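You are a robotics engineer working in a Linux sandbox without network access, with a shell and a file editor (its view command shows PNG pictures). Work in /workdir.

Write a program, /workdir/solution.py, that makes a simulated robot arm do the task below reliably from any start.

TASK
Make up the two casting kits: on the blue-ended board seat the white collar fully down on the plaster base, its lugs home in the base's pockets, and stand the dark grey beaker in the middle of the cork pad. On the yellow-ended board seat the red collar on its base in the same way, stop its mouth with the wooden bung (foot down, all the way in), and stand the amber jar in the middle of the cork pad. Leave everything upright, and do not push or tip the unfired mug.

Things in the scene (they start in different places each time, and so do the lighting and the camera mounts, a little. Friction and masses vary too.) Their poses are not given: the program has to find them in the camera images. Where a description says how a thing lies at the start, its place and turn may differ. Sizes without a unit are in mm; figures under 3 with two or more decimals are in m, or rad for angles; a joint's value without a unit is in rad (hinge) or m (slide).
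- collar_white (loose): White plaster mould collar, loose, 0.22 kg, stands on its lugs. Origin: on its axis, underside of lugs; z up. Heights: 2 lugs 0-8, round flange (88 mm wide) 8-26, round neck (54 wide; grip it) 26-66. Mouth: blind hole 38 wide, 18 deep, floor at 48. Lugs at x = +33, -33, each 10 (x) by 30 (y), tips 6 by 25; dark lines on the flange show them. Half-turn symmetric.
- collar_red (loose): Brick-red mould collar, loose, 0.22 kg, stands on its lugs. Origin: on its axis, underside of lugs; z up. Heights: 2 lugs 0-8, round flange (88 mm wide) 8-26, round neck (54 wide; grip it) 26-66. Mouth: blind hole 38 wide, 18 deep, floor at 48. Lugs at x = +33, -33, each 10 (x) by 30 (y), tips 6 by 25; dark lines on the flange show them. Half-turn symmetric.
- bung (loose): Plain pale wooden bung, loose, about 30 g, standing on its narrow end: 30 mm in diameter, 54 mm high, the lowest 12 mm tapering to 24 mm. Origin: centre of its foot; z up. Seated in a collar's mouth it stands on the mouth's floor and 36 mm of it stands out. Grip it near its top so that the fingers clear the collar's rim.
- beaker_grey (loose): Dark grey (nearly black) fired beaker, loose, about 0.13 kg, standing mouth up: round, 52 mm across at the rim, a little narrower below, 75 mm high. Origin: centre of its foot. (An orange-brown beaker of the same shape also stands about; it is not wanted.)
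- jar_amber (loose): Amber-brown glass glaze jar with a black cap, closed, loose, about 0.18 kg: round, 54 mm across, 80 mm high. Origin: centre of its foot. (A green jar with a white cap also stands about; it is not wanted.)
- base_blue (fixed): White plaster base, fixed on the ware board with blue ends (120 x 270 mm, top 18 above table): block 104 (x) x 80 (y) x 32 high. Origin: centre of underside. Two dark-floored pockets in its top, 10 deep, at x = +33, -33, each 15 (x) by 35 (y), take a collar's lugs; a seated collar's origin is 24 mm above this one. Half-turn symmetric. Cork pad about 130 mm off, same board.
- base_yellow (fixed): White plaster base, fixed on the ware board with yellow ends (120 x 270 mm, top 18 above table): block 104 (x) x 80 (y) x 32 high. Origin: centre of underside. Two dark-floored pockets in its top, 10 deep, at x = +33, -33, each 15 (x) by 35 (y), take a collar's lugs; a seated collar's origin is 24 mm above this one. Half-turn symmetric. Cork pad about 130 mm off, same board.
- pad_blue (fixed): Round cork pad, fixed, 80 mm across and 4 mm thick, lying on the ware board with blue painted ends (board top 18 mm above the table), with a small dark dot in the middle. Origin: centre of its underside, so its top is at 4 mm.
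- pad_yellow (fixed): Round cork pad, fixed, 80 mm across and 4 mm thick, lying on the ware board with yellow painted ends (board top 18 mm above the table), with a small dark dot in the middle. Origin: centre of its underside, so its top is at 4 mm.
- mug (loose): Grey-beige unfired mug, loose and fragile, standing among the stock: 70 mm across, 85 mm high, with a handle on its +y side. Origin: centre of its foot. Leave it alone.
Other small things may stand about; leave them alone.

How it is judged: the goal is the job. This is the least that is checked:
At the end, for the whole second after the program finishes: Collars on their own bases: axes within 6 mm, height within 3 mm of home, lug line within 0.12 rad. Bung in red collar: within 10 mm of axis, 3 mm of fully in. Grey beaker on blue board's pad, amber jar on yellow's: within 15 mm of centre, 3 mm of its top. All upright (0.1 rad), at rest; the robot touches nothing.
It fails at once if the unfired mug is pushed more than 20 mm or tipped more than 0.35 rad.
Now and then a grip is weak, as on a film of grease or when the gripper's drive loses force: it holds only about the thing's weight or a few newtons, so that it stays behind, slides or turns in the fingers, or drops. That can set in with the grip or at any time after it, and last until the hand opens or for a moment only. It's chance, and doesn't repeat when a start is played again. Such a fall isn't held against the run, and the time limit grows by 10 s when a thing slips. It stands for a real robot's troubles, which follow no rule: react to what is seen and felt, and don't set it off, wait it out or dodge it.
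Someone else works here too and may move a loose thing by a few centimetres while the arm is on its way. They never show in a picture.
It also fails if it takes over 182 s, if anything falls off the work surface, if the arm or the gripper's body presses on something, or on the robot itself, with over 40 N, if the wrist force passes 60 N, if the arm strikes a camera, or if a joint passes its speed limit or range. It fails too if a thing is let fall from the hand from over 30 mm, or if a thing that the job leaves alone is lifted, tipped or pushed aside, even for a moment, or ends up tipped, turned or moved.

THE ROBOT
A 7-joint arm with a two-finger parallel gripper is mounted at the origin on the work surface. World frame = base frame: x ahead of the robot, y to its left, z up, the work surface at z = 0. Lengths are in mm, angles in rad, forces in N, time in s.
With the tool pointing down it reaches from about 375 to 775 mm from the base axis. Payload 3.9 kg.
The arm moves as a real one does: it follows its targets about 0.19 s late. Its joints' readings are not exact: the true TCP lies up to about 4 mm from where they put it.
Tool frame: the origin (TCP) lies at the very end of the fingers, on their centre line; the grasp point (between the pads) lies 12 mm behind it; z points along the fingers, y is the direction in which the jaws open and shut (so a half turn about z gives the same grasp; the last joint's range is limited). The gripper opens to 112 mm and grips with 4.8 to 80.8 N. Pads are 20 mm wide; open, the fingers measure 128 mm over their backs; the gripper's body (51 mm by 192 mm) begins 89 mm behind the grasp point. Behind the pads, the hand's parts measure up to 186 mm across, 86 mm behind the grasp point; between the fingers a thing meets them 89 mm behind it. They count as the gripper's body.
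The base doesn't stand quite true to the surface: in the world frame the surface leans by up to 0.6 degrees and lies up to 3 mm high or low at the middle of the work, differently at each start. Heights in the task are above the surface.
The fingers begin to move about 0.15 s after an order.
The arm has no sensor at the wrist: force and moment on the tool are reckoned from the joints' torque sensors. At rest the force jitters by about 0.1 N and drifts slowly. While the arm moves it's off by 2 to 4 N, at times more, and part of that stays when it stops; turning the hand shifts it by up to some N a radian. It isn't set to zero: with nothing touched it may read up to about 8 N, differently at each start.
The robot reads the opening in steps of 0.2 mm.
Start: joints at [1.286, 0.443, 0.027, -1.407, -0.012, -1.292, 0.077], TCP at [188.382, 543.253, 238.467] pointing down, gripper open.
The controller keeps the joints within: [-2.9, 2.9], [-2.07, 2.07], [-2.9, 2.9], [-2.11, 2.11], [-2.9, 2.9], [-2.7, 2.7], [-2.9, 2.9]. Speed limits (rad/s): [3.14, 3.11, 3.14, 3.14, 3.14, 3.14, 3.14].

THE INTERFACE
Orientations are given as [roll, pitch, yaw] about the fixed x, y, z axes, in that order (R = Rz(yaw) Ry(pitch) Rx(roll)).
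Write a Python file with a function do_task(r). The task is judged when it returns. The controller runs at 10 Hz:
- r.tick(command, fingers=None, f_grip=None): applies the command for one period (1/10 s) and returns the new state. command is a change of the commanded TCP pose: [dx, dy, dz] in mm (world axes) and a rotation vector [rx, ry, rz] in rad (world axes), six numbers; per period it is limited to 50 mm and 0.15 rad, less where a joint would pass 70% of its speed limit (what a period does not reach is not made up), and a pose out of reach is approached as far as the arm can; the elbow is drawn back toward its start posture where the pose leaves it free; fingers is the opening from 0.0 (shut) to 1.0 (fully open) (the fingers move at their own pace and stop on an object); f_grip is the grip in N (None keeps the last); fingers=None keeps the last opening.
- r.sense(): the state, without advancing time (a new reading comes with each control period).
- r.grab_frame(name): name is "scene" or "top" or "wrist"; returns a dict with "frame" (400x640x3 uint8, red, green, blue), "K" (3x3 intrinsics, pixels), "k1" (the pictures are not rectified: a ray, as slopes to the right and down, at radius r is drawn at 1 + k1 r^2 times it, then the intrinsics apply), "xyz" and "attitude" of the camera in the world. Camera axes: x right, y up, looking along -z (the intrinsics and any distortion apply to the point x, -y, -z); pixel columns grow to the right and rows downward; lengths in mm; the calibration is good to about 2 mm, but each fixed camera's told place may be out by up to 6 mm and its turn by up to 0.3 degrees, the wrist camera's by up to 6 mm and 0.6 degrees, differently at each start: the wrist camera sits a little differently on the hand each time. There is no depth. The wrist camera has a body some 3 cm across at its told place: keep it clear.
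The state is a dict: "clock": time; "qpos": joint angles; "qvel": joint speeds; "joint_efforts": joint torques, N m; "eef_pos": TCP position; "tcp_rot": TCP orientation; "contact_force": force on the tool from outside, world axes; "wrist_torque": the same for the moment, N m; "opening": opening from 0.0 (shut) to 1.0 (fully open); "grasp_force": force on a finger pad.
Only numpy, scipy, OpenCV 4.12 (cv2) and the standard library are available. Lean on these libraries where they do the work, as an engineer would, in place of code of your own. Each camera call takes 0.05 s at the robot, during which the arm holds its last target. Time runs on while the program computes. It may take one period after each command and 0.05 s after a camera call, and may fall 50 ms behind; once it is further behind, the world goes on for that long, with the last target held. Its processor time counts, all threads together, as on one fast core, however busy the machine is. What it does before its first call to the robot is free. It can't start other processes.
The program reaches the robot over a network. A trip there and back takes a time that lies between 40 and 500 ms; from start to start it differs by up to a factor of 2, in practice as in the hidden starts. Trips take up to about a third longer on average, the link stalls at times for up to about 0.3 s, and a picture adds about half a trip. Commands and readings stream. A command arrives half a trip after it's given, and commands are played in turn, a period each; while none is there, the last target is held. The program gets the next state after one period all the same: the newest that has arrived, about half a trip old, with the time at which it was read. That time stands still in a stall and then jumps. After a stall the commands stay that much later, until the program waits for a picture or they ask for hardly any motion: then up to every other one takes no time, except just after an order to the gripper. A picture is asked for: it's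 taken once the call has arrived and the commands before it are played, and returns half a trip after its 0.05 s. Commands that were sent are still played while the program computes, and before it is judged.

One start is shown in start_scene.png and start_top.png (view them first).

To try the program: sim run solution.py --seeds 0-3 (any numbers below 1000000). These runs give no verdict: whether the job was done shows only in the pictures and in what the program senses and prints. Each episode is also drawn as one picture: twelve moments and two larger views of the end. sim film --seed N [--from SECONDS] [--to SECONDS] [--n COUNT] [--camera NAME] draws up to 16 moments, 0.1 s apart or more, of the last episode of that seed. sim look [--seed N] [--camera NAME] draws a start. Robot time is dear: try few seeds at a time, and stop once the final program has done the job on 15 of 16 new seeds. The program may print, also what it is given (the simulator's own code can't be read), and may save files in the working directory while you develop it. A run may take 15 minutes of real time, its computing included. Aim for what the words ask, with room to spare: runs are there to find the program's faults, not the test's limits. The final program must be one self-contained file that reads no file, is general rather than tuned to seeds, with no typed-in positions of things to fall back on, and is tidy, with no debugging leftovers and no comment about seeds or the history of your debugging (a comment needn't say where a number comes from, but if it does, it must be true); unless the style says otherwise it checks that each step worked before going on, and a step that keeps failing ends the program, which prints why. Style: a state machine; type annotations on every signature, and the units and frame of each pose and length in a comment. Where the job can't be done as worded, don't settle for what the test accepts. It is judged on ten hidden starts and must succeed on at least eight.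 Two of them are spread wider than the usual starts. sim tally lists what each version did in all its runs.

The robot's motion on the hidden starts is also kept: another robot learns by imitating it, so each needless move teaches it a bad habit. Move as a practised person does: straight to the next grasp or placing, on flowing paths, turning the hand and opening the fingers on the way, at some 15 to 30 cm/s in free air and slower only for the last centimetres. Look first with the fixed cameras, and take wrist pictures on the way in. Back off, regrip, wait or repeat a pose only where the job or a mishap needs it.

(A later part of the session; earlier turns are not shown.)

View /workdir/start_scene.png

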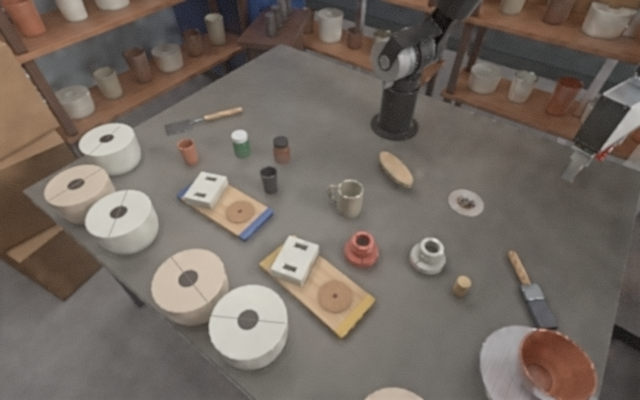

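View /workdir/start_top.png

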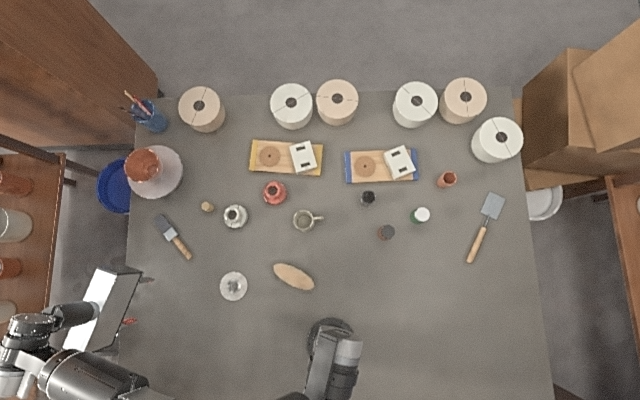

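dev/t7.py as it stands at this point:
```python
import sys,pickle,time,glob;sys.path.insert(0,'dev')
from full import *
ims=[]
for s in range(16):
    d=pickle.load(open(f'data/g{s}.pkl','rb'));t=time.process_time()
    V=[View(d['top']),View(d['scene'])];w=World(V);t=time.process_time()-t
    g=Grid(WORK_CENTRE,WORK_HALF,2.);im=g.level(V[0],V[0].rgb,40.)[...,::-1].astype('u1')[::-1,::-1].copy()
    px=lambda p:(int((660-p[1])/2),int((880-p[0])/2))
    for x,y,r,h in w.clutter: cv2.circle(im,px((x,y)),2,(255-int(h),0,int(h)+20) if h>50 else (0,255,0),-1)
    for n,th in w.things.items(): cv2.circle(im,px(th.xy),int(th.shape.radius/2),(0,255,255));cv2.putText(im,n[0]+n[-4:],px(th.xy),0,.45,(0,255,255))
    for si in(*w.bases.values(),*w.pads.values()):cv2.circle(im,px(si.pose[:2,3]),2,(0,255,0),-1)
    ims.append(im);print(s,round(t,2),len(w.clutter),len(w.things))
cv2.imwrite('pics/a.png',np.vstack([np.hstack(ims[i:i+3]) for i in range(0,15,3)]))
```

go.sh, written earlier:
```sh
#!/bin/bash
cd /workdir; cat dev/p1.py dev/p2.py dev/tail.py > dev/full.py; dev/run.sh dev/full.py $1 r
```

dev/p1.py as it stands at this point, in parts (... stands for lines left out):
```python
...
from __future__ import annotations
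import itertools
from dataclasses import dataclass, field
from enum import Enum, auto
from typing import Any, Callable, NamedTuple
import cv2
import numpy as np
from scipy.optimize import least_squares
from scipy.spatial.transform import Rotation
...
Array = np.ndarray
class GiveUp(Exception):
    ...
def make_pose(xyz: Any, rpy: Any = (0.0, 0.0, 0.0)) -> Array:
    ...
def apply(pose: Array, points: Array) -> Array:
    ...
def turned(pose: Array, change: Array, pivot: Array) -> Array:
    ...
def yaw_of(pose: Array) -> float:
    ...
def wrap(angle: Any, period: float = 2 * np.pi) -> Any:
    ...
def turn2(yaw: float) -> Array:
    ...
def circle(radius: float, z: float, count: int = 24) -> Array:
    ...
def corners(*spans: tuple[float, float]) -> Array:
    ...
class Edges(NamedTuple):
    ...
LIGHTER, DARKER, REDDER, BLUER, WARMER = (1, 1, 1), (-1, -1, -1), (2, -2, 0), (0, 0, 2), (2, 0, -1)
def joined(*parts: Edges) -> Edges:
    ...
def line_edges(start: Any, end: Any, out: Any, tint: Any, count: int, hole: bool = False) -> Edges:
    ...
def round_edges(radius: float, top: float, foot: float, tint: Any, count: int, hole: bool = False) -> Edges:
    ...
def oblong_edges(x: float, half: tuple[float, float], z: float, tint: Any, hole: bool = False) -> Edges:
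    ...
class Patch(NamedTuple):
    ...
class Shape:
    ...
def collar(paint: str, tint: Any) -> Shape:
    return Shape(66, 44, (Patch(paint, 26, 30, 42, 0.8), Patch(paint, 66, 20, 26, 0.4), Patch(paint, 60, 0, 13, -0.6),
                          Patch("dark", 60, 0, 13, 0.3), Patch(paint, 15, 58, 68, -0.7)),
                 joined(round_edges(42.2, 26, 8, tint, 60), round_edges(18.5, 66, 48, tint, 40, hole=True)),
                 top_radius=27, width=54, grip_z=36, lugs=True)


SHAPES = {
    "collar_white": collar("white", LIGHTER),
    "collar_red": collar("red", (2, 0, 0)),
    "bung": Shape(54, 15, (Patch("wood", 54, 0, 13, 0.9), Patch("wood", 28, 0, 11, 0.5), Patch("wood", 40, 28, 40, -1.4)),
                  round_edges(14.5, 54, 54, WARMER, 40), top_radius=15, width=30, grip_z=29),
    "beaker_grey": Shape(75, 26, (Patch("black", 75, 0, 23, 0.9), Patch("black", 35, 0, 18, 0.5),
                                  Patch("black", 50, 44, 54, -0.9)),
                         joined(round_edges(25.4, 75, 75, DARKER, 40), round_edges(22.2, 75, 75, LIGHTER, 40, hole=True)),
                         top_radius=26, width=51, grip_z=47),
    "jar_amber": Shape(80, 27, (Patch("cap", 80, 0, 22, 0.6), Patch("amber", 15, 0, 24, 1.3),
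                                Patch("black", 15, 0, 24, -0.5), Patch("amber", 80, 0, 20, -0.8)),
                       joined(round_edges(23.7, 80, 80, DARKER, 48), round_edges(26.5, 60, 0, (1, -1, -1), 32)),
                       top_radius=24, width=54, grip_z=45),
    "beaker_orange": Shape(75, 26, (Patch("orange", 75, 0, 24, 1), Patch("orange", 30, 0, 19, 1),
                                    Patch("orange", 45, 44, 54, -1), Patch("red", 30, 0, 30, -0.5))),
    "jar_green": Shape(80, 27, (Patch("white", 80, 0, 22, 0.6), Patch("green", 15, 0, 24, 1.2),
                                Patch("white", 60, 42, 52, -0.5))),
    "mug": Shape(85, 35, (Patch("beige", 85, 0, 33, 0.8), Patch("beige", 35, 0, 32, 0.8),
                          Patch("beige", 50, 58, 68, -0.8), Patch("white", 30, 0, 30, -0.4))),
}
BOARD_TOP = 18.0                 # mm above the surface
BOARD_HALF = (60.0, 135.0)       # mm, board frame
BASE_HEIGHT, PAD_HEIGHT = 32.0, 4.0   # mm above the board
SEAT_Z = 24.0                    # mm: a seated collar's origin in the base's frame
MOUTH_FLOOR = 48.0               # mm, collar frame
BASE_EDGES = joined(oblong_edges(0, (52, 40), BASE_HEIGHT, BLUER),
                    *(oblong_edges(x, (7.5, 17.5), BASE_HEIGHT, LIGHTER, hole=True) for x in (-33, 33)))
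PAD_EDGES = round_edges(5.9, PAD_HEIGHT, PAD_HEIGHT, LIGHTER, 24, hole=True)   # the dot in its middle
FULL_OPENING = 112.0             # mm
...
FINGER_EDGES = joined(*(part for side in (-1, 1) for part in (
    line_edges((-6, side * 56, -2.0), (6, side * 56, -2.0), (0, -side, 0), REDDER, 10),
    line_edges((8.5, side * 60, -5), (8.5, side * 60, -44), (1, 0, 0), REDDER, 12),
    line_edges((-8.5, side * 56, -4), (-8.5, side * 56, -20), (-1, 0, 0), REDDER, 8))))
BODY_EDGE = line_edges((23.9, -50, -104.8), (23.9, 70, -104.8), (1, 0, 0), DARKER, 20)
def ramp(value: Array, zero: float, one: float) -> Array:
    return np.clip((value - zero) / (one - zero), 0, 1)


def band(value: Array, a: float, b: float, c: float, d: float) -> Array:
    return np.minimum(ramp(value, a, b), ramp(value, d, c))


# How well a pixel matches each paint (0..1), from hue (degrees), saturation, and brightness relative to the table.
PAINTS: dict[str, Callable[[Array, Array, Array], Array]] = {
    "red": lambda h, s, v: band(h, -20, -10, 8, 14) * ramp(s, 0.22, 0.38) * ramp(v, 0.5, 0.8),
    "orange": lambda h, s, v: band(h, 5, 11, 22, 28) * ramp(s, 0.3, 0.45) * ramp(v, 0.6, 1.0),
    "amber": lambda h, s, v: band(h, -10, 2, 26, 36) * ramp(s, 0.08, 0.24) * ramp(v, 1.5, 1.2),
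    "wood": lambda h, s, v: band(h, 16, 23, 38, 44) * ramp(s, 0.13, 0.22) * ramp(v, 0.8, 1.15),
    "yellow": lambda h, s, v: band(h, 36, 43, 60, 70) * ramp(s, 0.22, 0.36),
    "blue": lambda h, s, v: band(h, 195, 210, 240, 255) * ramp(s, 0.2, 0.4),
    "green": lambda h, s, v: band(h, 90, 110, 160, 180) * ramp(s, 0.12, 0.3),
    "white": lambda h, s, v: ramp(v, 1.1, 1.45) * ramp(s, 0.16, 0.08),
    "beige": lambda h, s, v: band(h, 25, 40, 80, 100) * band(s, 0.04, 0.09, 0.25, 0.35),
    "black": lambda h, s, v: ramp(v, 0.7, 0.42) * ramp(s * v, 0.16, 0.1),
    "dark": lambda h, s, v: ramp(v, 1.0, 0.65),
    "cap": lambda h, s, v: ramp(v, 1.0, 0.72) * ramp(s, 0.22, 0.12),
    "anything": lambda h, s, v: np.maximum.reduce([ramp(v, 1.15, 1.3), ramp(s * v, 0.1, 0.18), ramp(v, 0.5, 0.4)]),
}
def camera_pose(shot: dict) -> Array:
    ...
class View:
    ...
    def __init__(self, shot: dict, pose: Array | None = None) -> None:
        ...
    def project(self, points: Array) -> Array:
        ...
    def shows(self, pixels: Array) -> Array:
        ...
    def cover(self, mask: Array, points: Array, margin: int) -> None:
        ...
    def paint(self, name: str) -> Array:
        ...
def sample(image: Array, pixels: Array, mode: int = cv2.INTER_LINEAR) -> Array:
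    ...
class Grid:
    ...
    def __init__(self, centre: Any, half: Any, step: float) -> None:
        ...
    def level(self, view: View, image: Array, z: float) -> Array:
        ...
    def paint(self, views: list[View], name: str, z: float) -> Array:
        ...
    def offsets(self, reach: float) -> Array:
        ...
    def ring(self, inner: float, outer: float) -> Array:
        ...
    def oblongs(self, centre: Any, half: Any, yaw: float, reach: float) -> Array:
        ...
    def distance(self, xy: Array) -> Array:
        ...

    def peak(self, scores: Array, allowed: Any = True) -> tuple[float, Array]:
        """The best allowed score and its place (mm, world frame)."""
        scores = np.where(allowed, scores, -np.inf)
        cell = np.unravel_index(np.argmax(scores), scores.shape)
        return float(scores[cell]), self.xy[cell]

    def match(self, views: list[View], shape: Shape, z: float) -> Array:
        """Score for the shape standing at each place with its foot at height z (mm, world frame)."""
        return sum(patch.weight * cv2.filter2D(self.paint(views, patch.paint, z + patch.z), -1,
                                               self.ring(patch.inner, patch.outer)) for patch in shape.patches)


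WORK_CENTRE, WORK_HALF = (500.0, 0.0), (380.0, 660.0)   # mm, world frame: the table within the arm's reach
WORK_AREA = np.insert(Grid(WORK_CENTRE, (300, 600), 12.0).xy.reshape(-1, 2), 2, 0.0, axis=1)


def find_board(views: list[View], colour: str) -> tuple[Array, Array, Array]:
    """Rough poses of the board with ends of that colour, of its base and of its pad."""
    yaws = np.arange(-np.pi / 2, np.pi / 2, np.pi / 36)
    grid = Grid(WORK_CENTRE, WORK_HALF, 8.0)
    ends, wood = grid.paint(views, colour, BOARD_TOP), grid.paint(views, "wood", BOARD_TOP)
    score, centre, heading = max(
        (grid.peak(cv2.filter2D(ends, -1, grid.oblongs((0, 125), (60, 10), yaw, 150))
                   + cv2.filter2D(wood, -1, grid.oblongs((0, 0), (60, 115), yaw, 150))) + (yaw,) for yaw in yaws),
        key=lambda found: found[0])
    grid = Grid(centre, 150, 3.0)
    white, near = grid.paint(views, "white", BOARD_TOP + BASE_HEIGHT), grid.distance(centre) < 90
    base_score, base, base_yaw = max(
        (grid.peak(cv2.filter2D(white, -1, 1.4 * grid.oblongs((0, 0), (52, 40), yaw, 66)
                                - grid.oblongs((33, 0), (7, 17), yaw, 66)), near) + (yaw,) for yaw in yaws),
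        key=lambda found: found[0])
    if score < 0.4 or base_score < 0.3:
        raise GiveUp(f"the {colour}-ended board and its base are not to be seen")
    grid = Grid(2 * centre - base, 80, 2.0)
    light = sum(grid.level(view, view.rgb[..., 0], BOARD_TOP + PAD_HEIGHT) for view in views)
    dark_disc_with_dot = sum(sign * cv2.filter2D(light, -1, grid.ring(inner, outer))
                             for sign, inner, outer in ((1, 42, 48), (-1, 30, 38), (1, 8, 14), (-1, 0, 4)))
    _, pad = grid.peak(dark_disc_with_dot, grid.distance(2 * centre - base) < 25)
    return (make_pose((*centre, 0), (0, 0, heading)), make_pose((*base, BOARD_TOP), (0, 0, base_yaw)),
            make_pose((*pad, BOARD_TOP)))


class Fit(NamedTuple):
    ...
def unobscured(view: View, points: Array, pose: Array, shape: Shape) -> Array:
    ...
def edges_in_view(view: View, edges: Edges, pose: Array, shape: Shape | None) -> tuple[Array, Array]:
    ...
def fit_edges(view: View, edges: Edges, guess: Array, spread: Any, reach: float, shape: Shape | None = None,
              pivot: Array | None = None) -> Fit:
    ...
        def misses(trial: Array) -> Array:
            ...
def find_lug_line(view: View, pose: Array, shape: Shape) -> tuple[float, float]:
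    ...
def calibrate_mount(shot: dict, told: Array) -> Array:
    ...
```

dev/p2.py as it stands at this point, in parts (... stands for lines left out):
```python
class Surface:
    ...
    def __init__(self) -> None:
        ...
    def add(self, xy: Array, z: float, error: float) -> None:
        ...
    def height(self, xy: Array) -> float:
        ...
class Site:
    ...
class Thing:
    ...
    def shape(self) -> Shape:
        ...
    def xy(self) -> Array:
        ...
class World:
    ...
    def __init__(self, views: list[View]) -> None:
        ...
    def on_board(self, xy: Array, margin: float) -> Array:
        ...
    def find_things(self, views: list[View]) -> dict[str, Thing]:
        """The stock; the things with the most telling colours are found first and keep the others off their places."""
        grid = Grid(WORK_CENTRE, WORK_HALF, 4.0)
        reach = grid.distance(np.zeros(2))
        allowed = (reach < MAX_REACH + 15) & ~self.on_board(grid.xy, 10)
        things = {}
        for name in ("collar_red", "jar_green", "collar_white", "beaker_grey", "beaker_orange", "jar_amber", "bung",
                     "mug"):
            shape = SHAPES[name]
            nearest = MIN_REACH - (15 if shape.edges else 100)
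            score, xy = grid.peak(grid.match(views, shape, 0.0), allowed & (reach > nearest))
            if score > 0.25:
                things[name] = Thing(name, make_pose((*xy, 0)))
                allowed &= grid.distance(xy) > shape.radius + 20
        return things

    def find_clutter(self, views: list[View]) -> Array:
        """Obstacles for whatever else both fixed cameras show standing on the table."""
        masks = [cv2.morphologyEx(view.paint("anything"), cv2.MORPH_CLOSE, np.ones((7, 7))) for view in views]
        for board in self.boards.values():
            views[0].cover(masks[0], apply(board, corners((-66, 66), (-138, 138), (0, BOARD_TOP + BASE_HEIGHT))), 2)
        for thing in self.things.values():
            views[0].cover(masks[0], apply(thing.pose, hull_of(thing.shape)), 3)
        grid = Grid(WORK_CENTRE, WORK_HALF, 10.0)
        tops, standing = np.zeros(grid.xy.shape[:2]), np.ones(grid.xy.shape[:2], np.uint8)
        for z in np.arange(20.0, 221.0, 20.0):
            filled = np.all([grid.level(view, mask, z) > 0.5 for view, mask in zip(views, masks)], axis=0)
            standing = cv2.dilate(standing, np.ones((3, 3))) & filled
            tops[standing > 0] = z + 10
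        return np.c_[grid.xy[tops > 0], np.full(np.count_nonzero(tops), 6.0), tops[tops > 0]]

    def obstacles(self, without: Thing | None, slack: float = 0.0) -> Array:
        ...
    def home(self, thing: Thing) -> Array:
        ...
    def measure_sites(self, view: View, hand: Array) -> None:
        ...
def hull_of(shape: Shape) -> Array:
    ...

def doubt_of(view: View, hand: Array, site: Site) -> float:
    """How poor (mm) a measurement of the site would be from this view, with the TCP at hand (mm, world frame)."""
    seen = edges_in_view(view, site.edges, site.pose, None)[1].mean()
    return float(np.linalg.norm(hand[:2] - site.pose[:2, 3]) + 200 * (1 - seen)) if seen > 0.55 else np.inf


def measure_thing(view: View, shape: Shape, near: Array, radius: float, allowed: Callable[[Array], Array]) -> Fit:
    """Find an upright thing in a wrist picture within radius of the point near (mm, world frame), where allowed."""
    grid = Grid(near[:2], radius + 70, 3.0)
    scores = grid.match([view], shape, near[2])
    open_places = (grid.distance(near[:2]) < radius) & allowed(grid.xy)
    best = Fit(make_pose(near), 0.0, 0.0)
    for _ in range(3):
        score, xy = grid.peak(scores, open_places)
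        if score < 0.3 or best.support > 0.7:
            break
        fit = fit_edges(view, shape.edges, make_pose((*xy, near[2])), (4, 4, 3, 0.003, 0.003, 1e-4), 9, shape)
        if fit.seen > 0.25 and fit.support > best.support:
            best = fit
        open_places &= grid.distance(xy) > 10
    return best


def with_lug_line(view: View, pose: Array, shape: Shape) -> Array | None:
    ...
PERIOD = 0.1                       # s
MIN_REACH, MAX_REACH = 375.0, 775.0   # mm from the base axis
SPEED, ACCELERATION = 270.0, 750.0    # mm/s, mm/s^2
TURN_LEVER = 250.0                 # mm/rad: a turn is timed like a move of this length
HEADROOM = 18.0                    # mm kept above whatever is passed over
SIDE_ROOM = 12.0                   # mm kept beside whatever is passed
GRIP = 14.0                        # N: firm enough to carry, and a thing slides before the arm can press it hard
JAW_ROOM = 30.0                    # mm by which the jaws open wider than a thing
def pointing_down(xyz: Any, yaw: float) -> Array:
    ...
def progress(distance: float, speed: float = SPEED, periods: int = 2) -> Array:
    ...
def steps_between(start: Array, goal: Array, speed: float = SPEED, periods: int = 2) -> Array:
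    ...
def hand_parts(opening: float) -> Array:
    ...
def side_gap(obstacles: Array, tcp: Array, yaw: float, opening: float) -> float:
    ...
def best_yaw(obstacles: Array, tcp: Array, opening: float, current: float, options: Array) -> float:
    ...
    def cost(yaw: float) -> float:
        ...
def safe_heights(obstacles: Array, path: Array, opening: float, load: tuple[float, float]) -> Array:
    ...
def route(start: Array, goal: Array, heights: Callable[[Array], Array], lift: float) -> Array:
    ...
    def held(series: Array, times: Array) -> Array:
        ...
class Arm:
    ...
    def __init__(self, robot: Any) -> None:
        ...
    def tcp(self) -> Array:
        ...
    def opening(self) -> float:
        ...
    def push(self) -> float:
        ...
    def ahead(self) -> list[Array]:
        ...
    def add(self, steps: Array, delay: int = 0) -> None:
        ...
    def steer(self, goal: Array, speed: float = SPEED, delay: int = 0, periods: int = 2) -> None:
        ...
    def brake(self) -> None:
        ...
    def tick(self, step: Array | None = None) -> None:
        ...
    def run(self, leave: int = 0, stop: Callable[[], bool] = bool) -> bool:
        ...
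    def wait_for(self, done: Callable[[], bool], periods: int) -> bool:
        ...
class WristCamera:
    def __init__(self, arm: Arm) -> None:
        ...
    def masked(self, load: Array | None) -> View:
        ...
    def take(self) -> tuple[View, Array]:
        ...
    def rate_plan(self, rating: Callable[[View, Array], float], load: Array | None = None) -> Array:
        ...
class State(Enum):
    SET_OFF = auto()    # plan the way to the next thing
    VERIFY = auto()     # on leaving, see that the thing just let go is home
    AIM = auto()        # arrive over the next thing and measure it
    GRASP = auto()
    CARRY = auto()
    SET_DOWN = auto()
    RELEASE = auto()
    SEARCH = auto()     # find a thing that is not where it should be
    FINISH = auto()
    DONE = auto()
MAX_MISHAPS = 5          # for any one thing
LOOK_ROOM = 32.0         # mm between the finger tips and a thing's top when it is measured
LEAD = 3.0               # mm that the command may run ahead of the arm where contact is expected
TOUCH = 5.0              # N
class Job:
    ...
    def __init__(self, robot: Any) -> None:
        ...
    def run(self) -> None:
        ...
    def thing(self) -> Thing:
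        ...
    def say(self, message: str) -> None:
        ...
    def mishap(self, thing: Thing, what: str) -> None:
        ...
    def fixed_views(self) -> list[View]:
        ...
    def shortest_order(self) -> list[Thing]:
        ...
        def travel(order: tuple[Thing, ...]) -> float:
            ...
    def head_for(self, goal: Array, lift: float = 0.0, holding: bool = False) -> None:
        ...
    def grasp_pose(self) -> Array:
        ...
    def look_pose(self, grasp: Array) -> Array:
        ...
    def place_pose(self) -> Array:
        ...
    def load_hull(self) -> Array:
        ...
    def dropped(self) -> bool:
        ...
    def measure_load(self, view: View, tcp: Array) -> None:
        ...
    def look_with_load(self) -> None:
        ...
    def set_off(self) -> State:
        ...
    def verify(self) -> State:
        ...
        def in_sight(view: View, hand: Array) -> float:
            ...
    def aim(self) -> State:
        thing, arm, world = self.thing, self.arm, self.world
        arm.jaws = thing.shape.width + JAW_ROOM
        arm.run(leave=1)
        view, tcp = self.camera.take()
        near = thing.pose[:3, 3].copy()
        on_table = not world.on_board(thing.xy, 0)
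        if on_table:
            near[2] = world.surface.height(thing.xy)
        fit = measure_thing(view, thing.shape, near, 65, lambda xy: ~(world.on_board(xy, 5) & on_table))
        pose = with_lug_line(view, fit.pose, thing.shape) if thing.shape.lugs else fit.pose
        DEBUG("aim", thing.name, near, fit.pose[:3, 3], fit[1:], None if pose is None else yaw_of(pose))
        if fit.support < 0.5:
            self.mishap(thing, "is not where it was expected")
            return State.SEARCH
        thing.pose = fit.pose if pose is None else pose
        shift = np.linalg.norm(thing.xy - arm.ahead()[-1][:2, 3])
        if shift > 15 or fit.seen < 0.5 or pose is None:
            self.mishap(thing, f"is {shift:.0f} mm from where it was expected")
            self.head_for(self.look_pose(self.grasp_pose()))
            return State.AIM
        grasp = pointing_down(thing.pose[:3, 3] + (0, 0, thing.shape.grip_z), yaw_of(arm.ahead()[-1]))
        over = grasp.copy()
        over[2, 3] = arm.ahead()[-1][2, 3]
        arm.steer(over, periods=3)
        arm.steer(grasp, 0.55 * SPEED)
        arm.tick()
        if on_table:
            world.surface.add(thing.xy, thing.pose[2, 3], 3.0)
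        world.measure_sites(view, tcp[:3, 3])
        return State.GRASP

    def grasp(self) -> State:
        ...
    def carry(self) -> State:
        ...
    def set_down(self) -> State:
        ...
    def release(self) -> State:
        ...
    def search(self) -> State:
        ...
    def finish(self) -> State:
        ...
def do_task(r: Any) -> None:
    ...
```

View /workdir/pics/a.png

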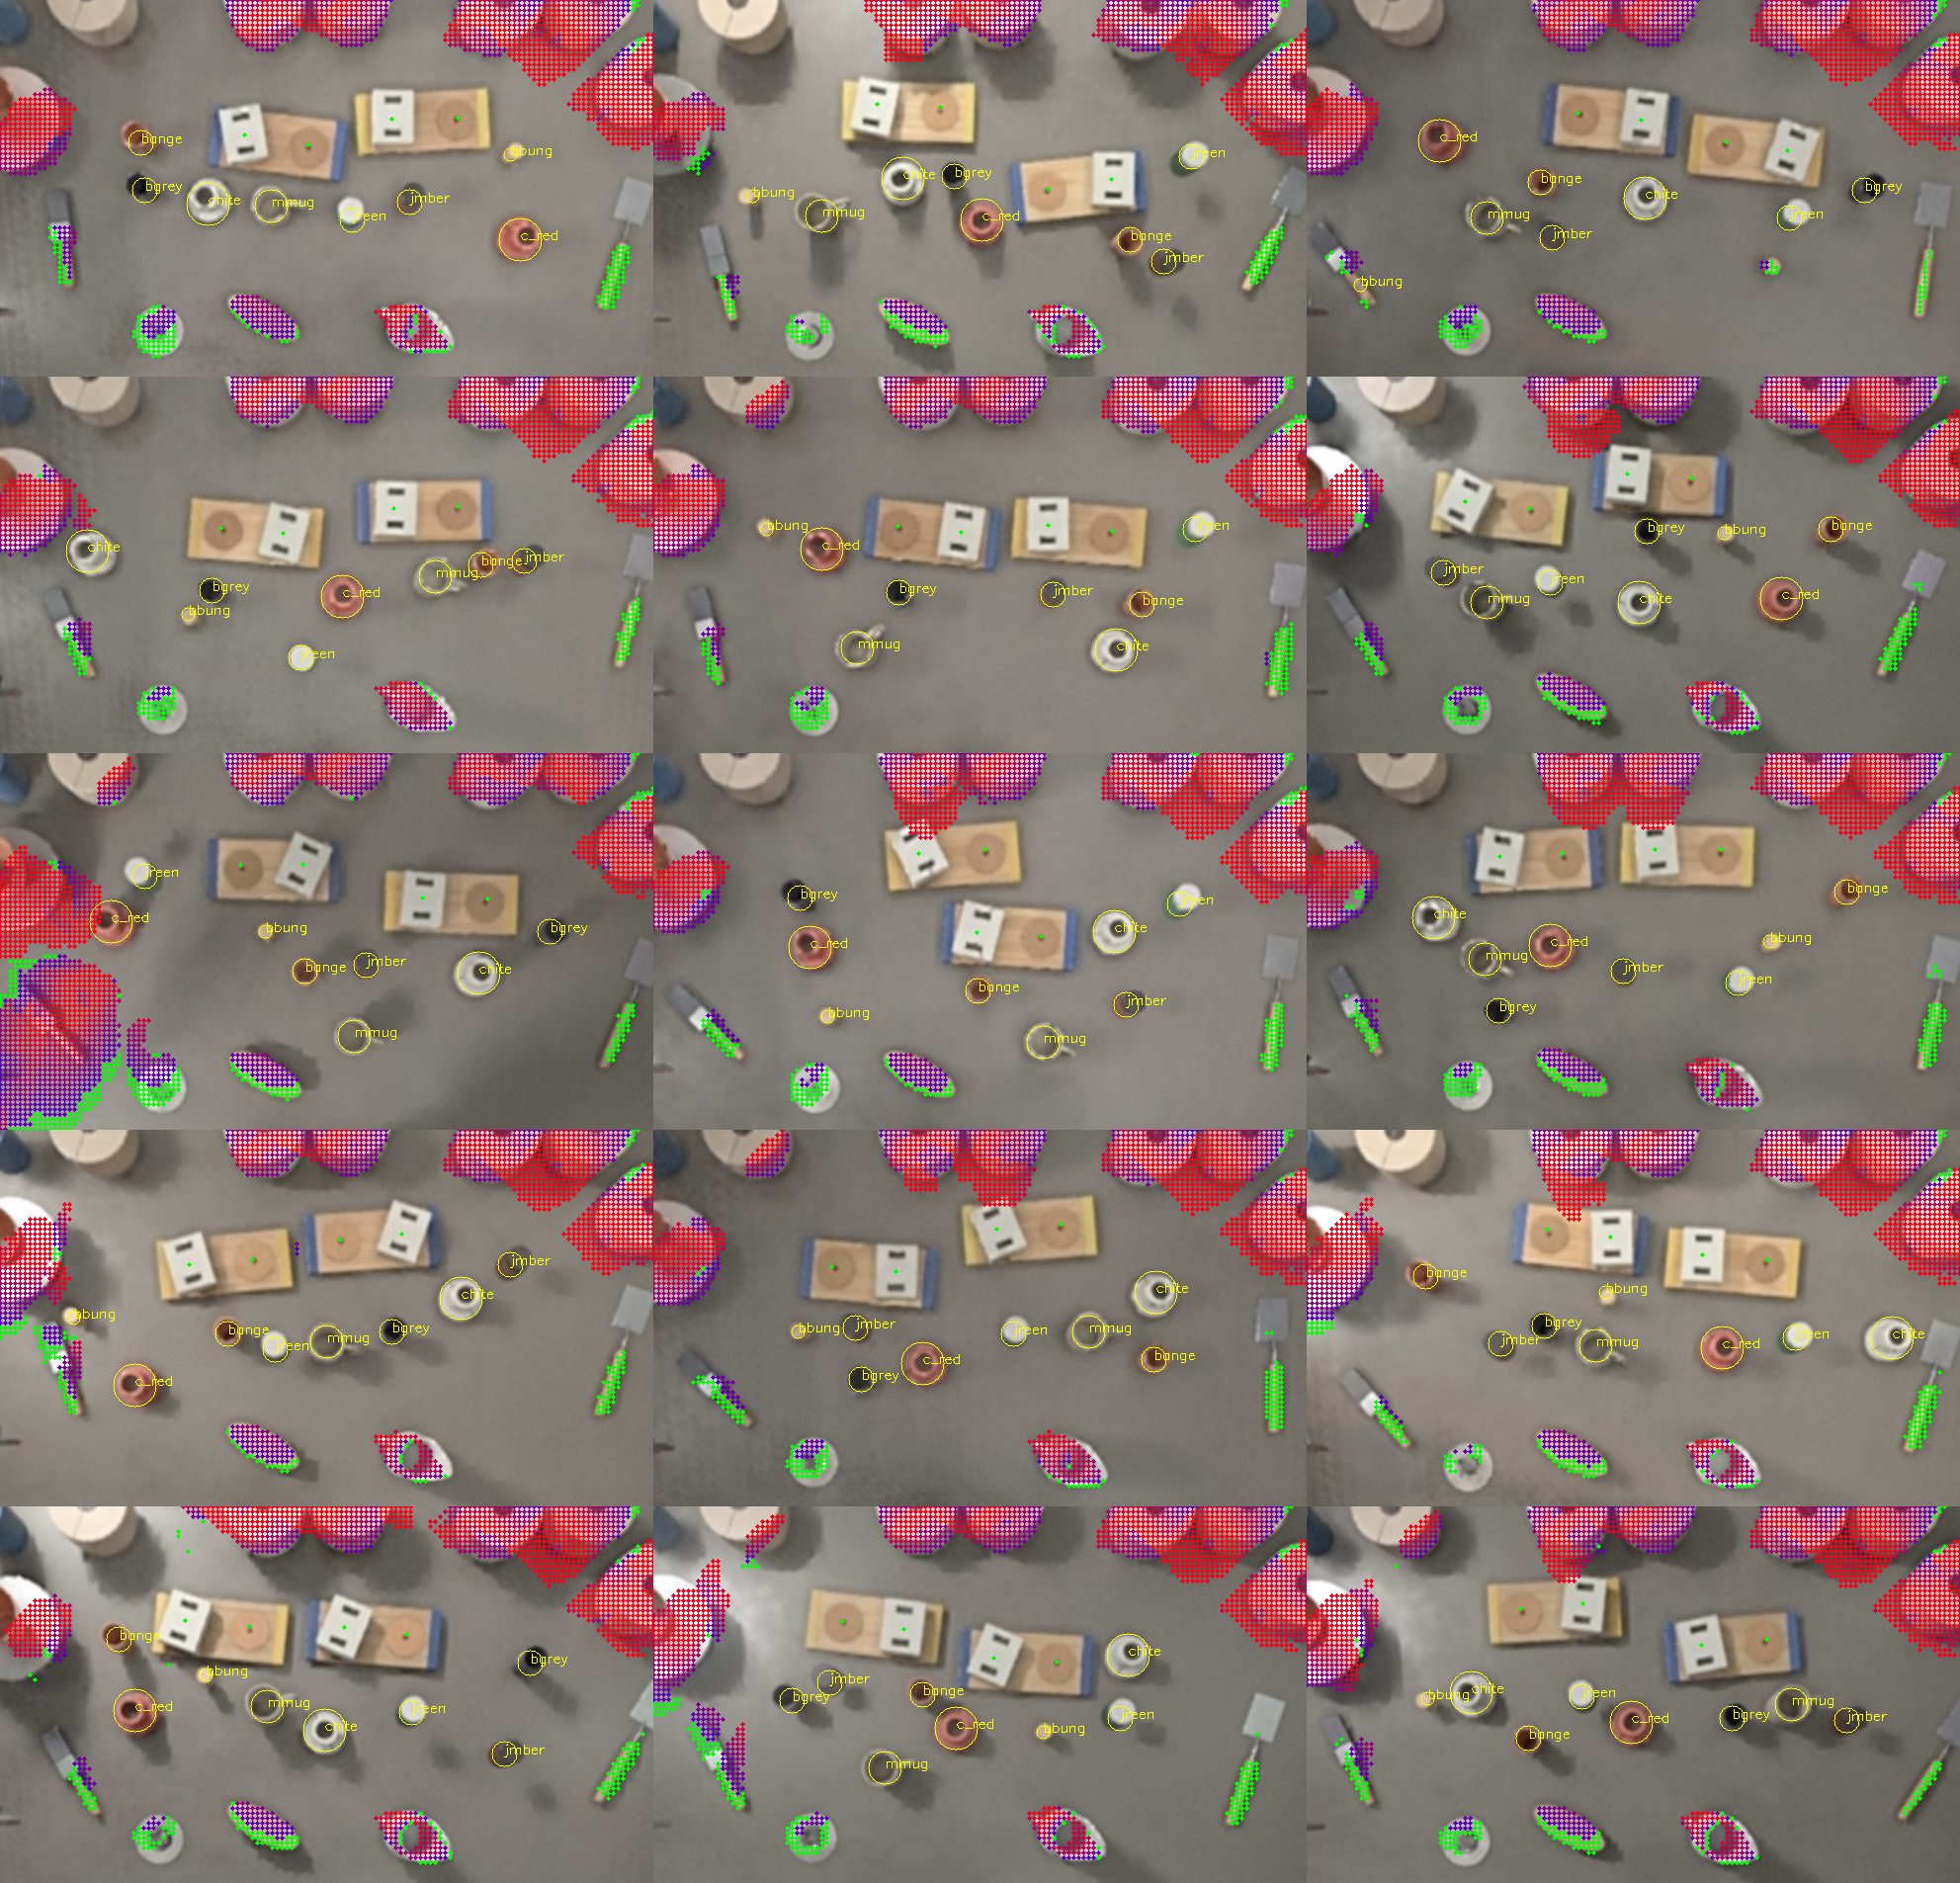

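```bash
cd /workdir; python3 - <<'E'
s=open('dev/p1.py').read()
a=s.index("    def match(self");b=s.index("WORK_CENTRE, WORK_HALF")
s=s[:a]+'''    def match(self, views: list[View], shape: Shape, z: float, boards: Array) -> Array:
        """Score for the shape standing at each place with its foot at height z (mm, world frame).

        Paint round the thing counts against it only where all views show it, and not at the places marked as boards.
        """
        scores = np.zeros(self.xy.shape[:2])
        for patch in shape.patches:
            layers = [self.level(view, view.paint(patch.paint), z + patch.z) for view in views]
            layer = np.min(layers, axis=0) * ~boards if patch.inner > shape.radius else np.mean(layers, axis=0)
            scores += patch.weight * cv2.filter2D(layer, -1, self.ring(patch.inner, patch.outer))
        return scores


'''+s[b:]
s=s.replace('Patch("wood", 40, 28, 40, -1.4)','Patch("wood", 15, 34, 46, -4)')
s=s.replace('''    "anything": lambda h, s, v: np.maximum.reduce([ramp(v, 1.15, 1.3), ramp(s * v, 0.1, 0.18), ramp(v, 0.5, 0.4)]),''',
'''    "anything": lambda h, s, v: np.maximum.reduce([ramp(v / glare(v), 1.1, 1.25), ramp(s * v, 0.1, 0.18),
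                                                   ramp(v, 0.5, 0.4)]),''')
s=s.replace('''# How well a pixel''','''def glare(brightness: Array) -> Array:
    """How many times brighter than usual the table is round each pixel."""
    small = np.clip(brightness[::4, ::4] * 100, 100, 255).astype(np.uint8)
    return cv2.resize(cv2.medianBlur(small, 25), brightness.shape[::-1]).astype(np.float32) / 100


# How well a pixel''')
open('dev/p1.py','w').write(s)
s=open('dev/p2.py').read()
s=s.replace("grid.match(views, shape, 0.0)","grid.match(views, shape, 0.0, boards)").replace("allowed = (reach < MAX_REACH + 15) & ~self.on_board(grid.xy, 10)","boards = self.on_board(grid.xy, 10)\n        allowed = (reach < MAX_REACH + 15) & ~boards")
a=s.index("        for board in self.boards.values():\n            views[0].cover");b=s.index("        return np.c_[grid.xy[tops")
s=s[:a]+'''        known = [apply(thing.pose, hull_of(thing.shape)) for thing in self.things.values()]
        known += [apply(board, corners((-66, 66), (-138, 138), (0, BOARD_TOP + BASE_HEIGHT)))
                  for board in self.boards.values()]
        unknown = [mask.copy() for mask in masks]
        for (view, mask), points in itertools.product(zip(views, unknown), known):
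            view.cover(mask, points, 3)
        grid = Grid(WORK_CENTRE, WORK_HALF, 10.0)

        def filled(images: list[Array], z: float) -> Array:
            return np.all([grid.level(view, image, z) > 0.5 for view, image in zip(views, images)], axis=0)

        tops, standing = np.zeros(grid.xy.shape[:2]), ~self.on_board(grid.xy, 10)
        for z in np.arange(20.0, 221.0, 20.0):
            standing &= filled(masks, z)
            tops[standing & filled(unknown, z)] = z + 10
'''+s[b:]
s=s.replace("radius: float, allowed: Callable[[Array], Array]) -> Fit:","radius: float, boards: Callable[[Array], Array]) -> Fit:")
s=s.replace("""    scores = grid.match([view], shape, near[2])
    open_places = (grid.distance(near[:2]) < radius) & allowed(grid.xy)""","""    scores = grid.match([view], shape, near[2], boards(grid.xy))
    open_places = (grid.distance(near[:2]) < radius) & ~boards(grid.xy)""").replace("lambda xy: ~(world.on_board(xy, 5) & on_table)","lambda xy: world.on_board(xy, 8) & on_table")
open('dev/p2.py','w').write(s)
E
cat dev/p1.py dev/p2.py dev/tail.py > dev/full.py; python3 dev/t7.py | tail -3; dev/go.sh 0-3
```

View /workdir/pics/a.png

```text
13 0.45 680 8
14 0.44 671 8
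15 0.47 576 8
seed 0: ran (22.25 s, 0.47 s of it while the program computed)
  peaks (forces smoothed over 0.04 s; joint_speed as a share of its limit): {'wrist_N': 17.63, 'joint_speed': 0.22}
  printed:
             aim collar_white [468. 240.   0.] [473.39 244.22   5.08] [0.85 0.94] 0.978
             grasp 54.225 13.995 [0.06 1.09 0.7 ]
             load [-1.02  0.   36.7 ] [ 1.6   0.48 36.63] -0.005 -0.027 [0.71 0.82]
             load [ 1.6   0.48 36.63] [ 1.63  0.62 36.43] -0.027 -0.027 [0.7  0.66]
             site 119.151 [601.71 169.75  22.65] 0.183
             touch 1.935 [ 6.77 -2.02  2.03] -5.365 18
             verify [-0.84  0.1   0.14] 0.007 [0.84 0.87]
      8.7 s  collar_white is home
             aim beaker_grey [500.   372.     4.91] [491.77 369.55   5.89] [0.84 0.76] 0.0
             grasp 50.673 13.937 [0.26 0.39 1.03]
             load [-0.45  0.   48.03] [ 0.03  0.36 48.41] 0.24 0.24 [0.53 0.83]
             site 131.405 [582.68  39.91  22.04] -0.0
             touch 0.273 [ 4.33 -1.77  2.41] -3.846 17
             verify [-0.14  0.59 -0.14] 0.0 [1.   0.93]
     15.9 s  beaker_grey is home
             aim jar_amber [ 472.   -168.      1.38] [ 477.08 -167.96   -0.13] [0.71 0.86] 0.0
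             grasp 52.804 14.003 [0.47 0.77 0.91]
     19.4 s  jar_amber slipped out of the fingers
    Giving up: search
seed 1: ran (41.62 s, 0.48 s of it while the program computed)
  peaks (forces smoothed over 0.04 s; joint_speed as a share of its limit): {'wrist_N': 28.32, 'joint_speed': 0.25}
  printed:
             aim collar_white [520. 156.   0.] [519.05 153.35   1.25] [0.87 0.89] -1.309
             grasp 53.751 14.0 [0.14 0.54 0.29]
             load [-0.48  0.   36.29] [-0.15  0.84 34.32] 2.001 2.003 [0.71 0.69]
             load [-0.15  0.84 34.32] [-0.48  0.66 34.03] 2.003 2.012 [0.71 0.73]
             site 109.992 [ 524.16 -276.49   19.05] -0.016
             touch 6.274 [-6.22  1.58  3.79] -1.867 12
             verify [-1.9   1.22  2.39] -0.032 [0.83 0.63]
      9.3 s  collar_white is home
             aim jar_amber [ 352.  -372.     0.9] [ 356.34 -387.38   -1.26] [0.76 0.92] 0.0
     10.4 s  jar_amber is 16 mm from where it was expected
             aim jar_amber [ 356.34 -387.38    0.9 ] [ 356.36 -386.81   -2.01] [0.78 0.74] 0.0
             grasp 53.041 14.014 [0.25 0.32 0.6 ]
             load [ 0.18  0.   45.6 ] [ 0.09 -0.06 44.24] -1.227 -1.227 [0.45 0.83]
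             site 192.817 [669.29  77.95  18.8 ] -0.0
             touch -4.597 [-7.22  0.57  3.56] -3.529 24
             verify [ 0.1  -0.05 -4.2 ] 0.0 [0.79 0.91]
     18.8 s  jar_amber is home
             aim beaker_grey [528.    52.     1.11] [528.08  45.67   2.4 ] [0.8  0.75] -0.0
             grasp 51.383 13.881 [0.2  0.3  1.07]
             load [-0.23  0.   48.07] [-0.45  0.3  49.47] -0.202 -0.202 [0.54 0.72]
             site 84.997 [ 504.29 -145.35   18.41] 0.0
             touch 0.857 [-6.78 -2.24  8.1 ] -1.123 17
             verify [-0.08 -0.53  1.27] 0.0 [1.   0.86]
     25.1 s  beaker_grey is home
             aim collar_red [436.    -4.     0.09] [436.78 -10.37   1.9 ] [0.84 0.81] 1.446
             grasp 53.514 14.001 [ 0.5  -0.16  1.27]
             load [-0.62  0.   37.27] [ 0.21  0.64 34.69] -1.649 -1.649 [0.71 0.82]
             load [ 0.21  0.64 34.69] [ 0.22  0.83 34.77] -1.649 -1.665 [0.71 0.66]
             site 106.86 [667.91 206.98  17.23] -0.202
             touch 3.967 [-1.66 -1.48  5.26] -3.156 22
             verify [-0.02 -2.13  1.02] 0.019 [0.81 0.73]
     32.6 s  collar_red is home
             aim bung [484.   460.    -0.91] [484.94 462.23   2.84] [1.   0.85] 0.0
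             grasp 29.599 13.997 [0.62 0.2  1.24]
             load [-0.49  0.   30.23] [-0.04  0.21 31.47] 1.159 1.159 [0.62 0.76]
             site 106.86 [667.91 206.98  17.23] -0.202
             touch 1.024 [-1.49 -2.78  9.13] -1.068 18
             verify [1.   0.62 1.99] 0.0 [1.   0.75]
     39.7 s  bung is home
     40.2 s  both kits are made up
seed 2: ran (20.85 s, 0.47 s of it while the program computed)
  peaks (forces smoothed over 0.04 s; joint_speed as a share of its limit): {'wrist_N': 20.78, 'joint_speed': 0.23}; upsets: ['collar_white was moved 19 mm at 6.1 s']
  printed:
             aim collar_red [596. 392.   0.] [593.81 392.88   3.45] [0.89 0.9 ] 1.42
             grasp 53.751 14.001 [0.29 0.36 0.66]
             load [-0.5   0.   36.66] [ 0.03  0.4  34.84] -0.439 -0.44 [0.7  0.61]
             load [ 0.03  0.4  34.84] [-2.07  0.8  37.71] -0.44 -0.445 [0.69 0.71]
             site 118.367 [ 570.94 -318.44   15.96] -0.348
             touch -0.443 [-2.54 -1.78  2.18] -3.291 24
             verify [0.21 0.06 0.23] -0.002 [0.86 0.69]
     10.9 s  collar_red is home
             aim bung [ 340.   -272.     -1.77] [ 337.56 -279.28   -1.9 ] [0.7 1. ] 0.0
             grasp 29.599 13.989 [ 0.25 -0.17  1.33]
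             load [-0.37  0.   30.33] [-0.35 -0.13 31.6 ] -0.794 -0.794 [0.68 0.74]
             site 118.367 [ 570.94 -318.44   15.96] -0.348
             touch -0.369 [-2.83  0.13  3.6 ] -4.069 20
             verify [ 0.24  0.2  -0.79] 0.0 [1.  0.5]
     17.7 s  bung is not home
    Giving up: search
seed 3: ran (8.61 s, 0.48 s of it while the program computed)
  peaks (forces smoothed over 0.04 s; joint_speed as a share of its limit): {'wrist_N': 10.78, 'joint_speed': 0.21}; upsets: ['collar_white was moved 25 mm at 2.1 s']
  printed:
             aim collar_white [528. 484.   0.] [510.67 508.12  -0.27] [1.   0.98] 1.4
      2.6 s  collar_white is 30 mm from where it was expected
             aim collar_white [510.67 508.12   0.  ] [511.38 508.08   0.95] [0.91 0.94] 1.41
             grasp 53.514 13.999 [-0.83  1.56  1.06]
      5.8 s  collar_white slipped out of the fingers
    Giving up: search
seed 0 drawn, picture: /workdir/pics/film_28_0.png
seed 1 drawn, picture: /workdir/pics/film_28_1.png
seed 2 drawn, picture: /workdir/pics/film_28_2.png
seed 3 drawn, picture: /workdir/pics/film_28_3.png
4 run
```

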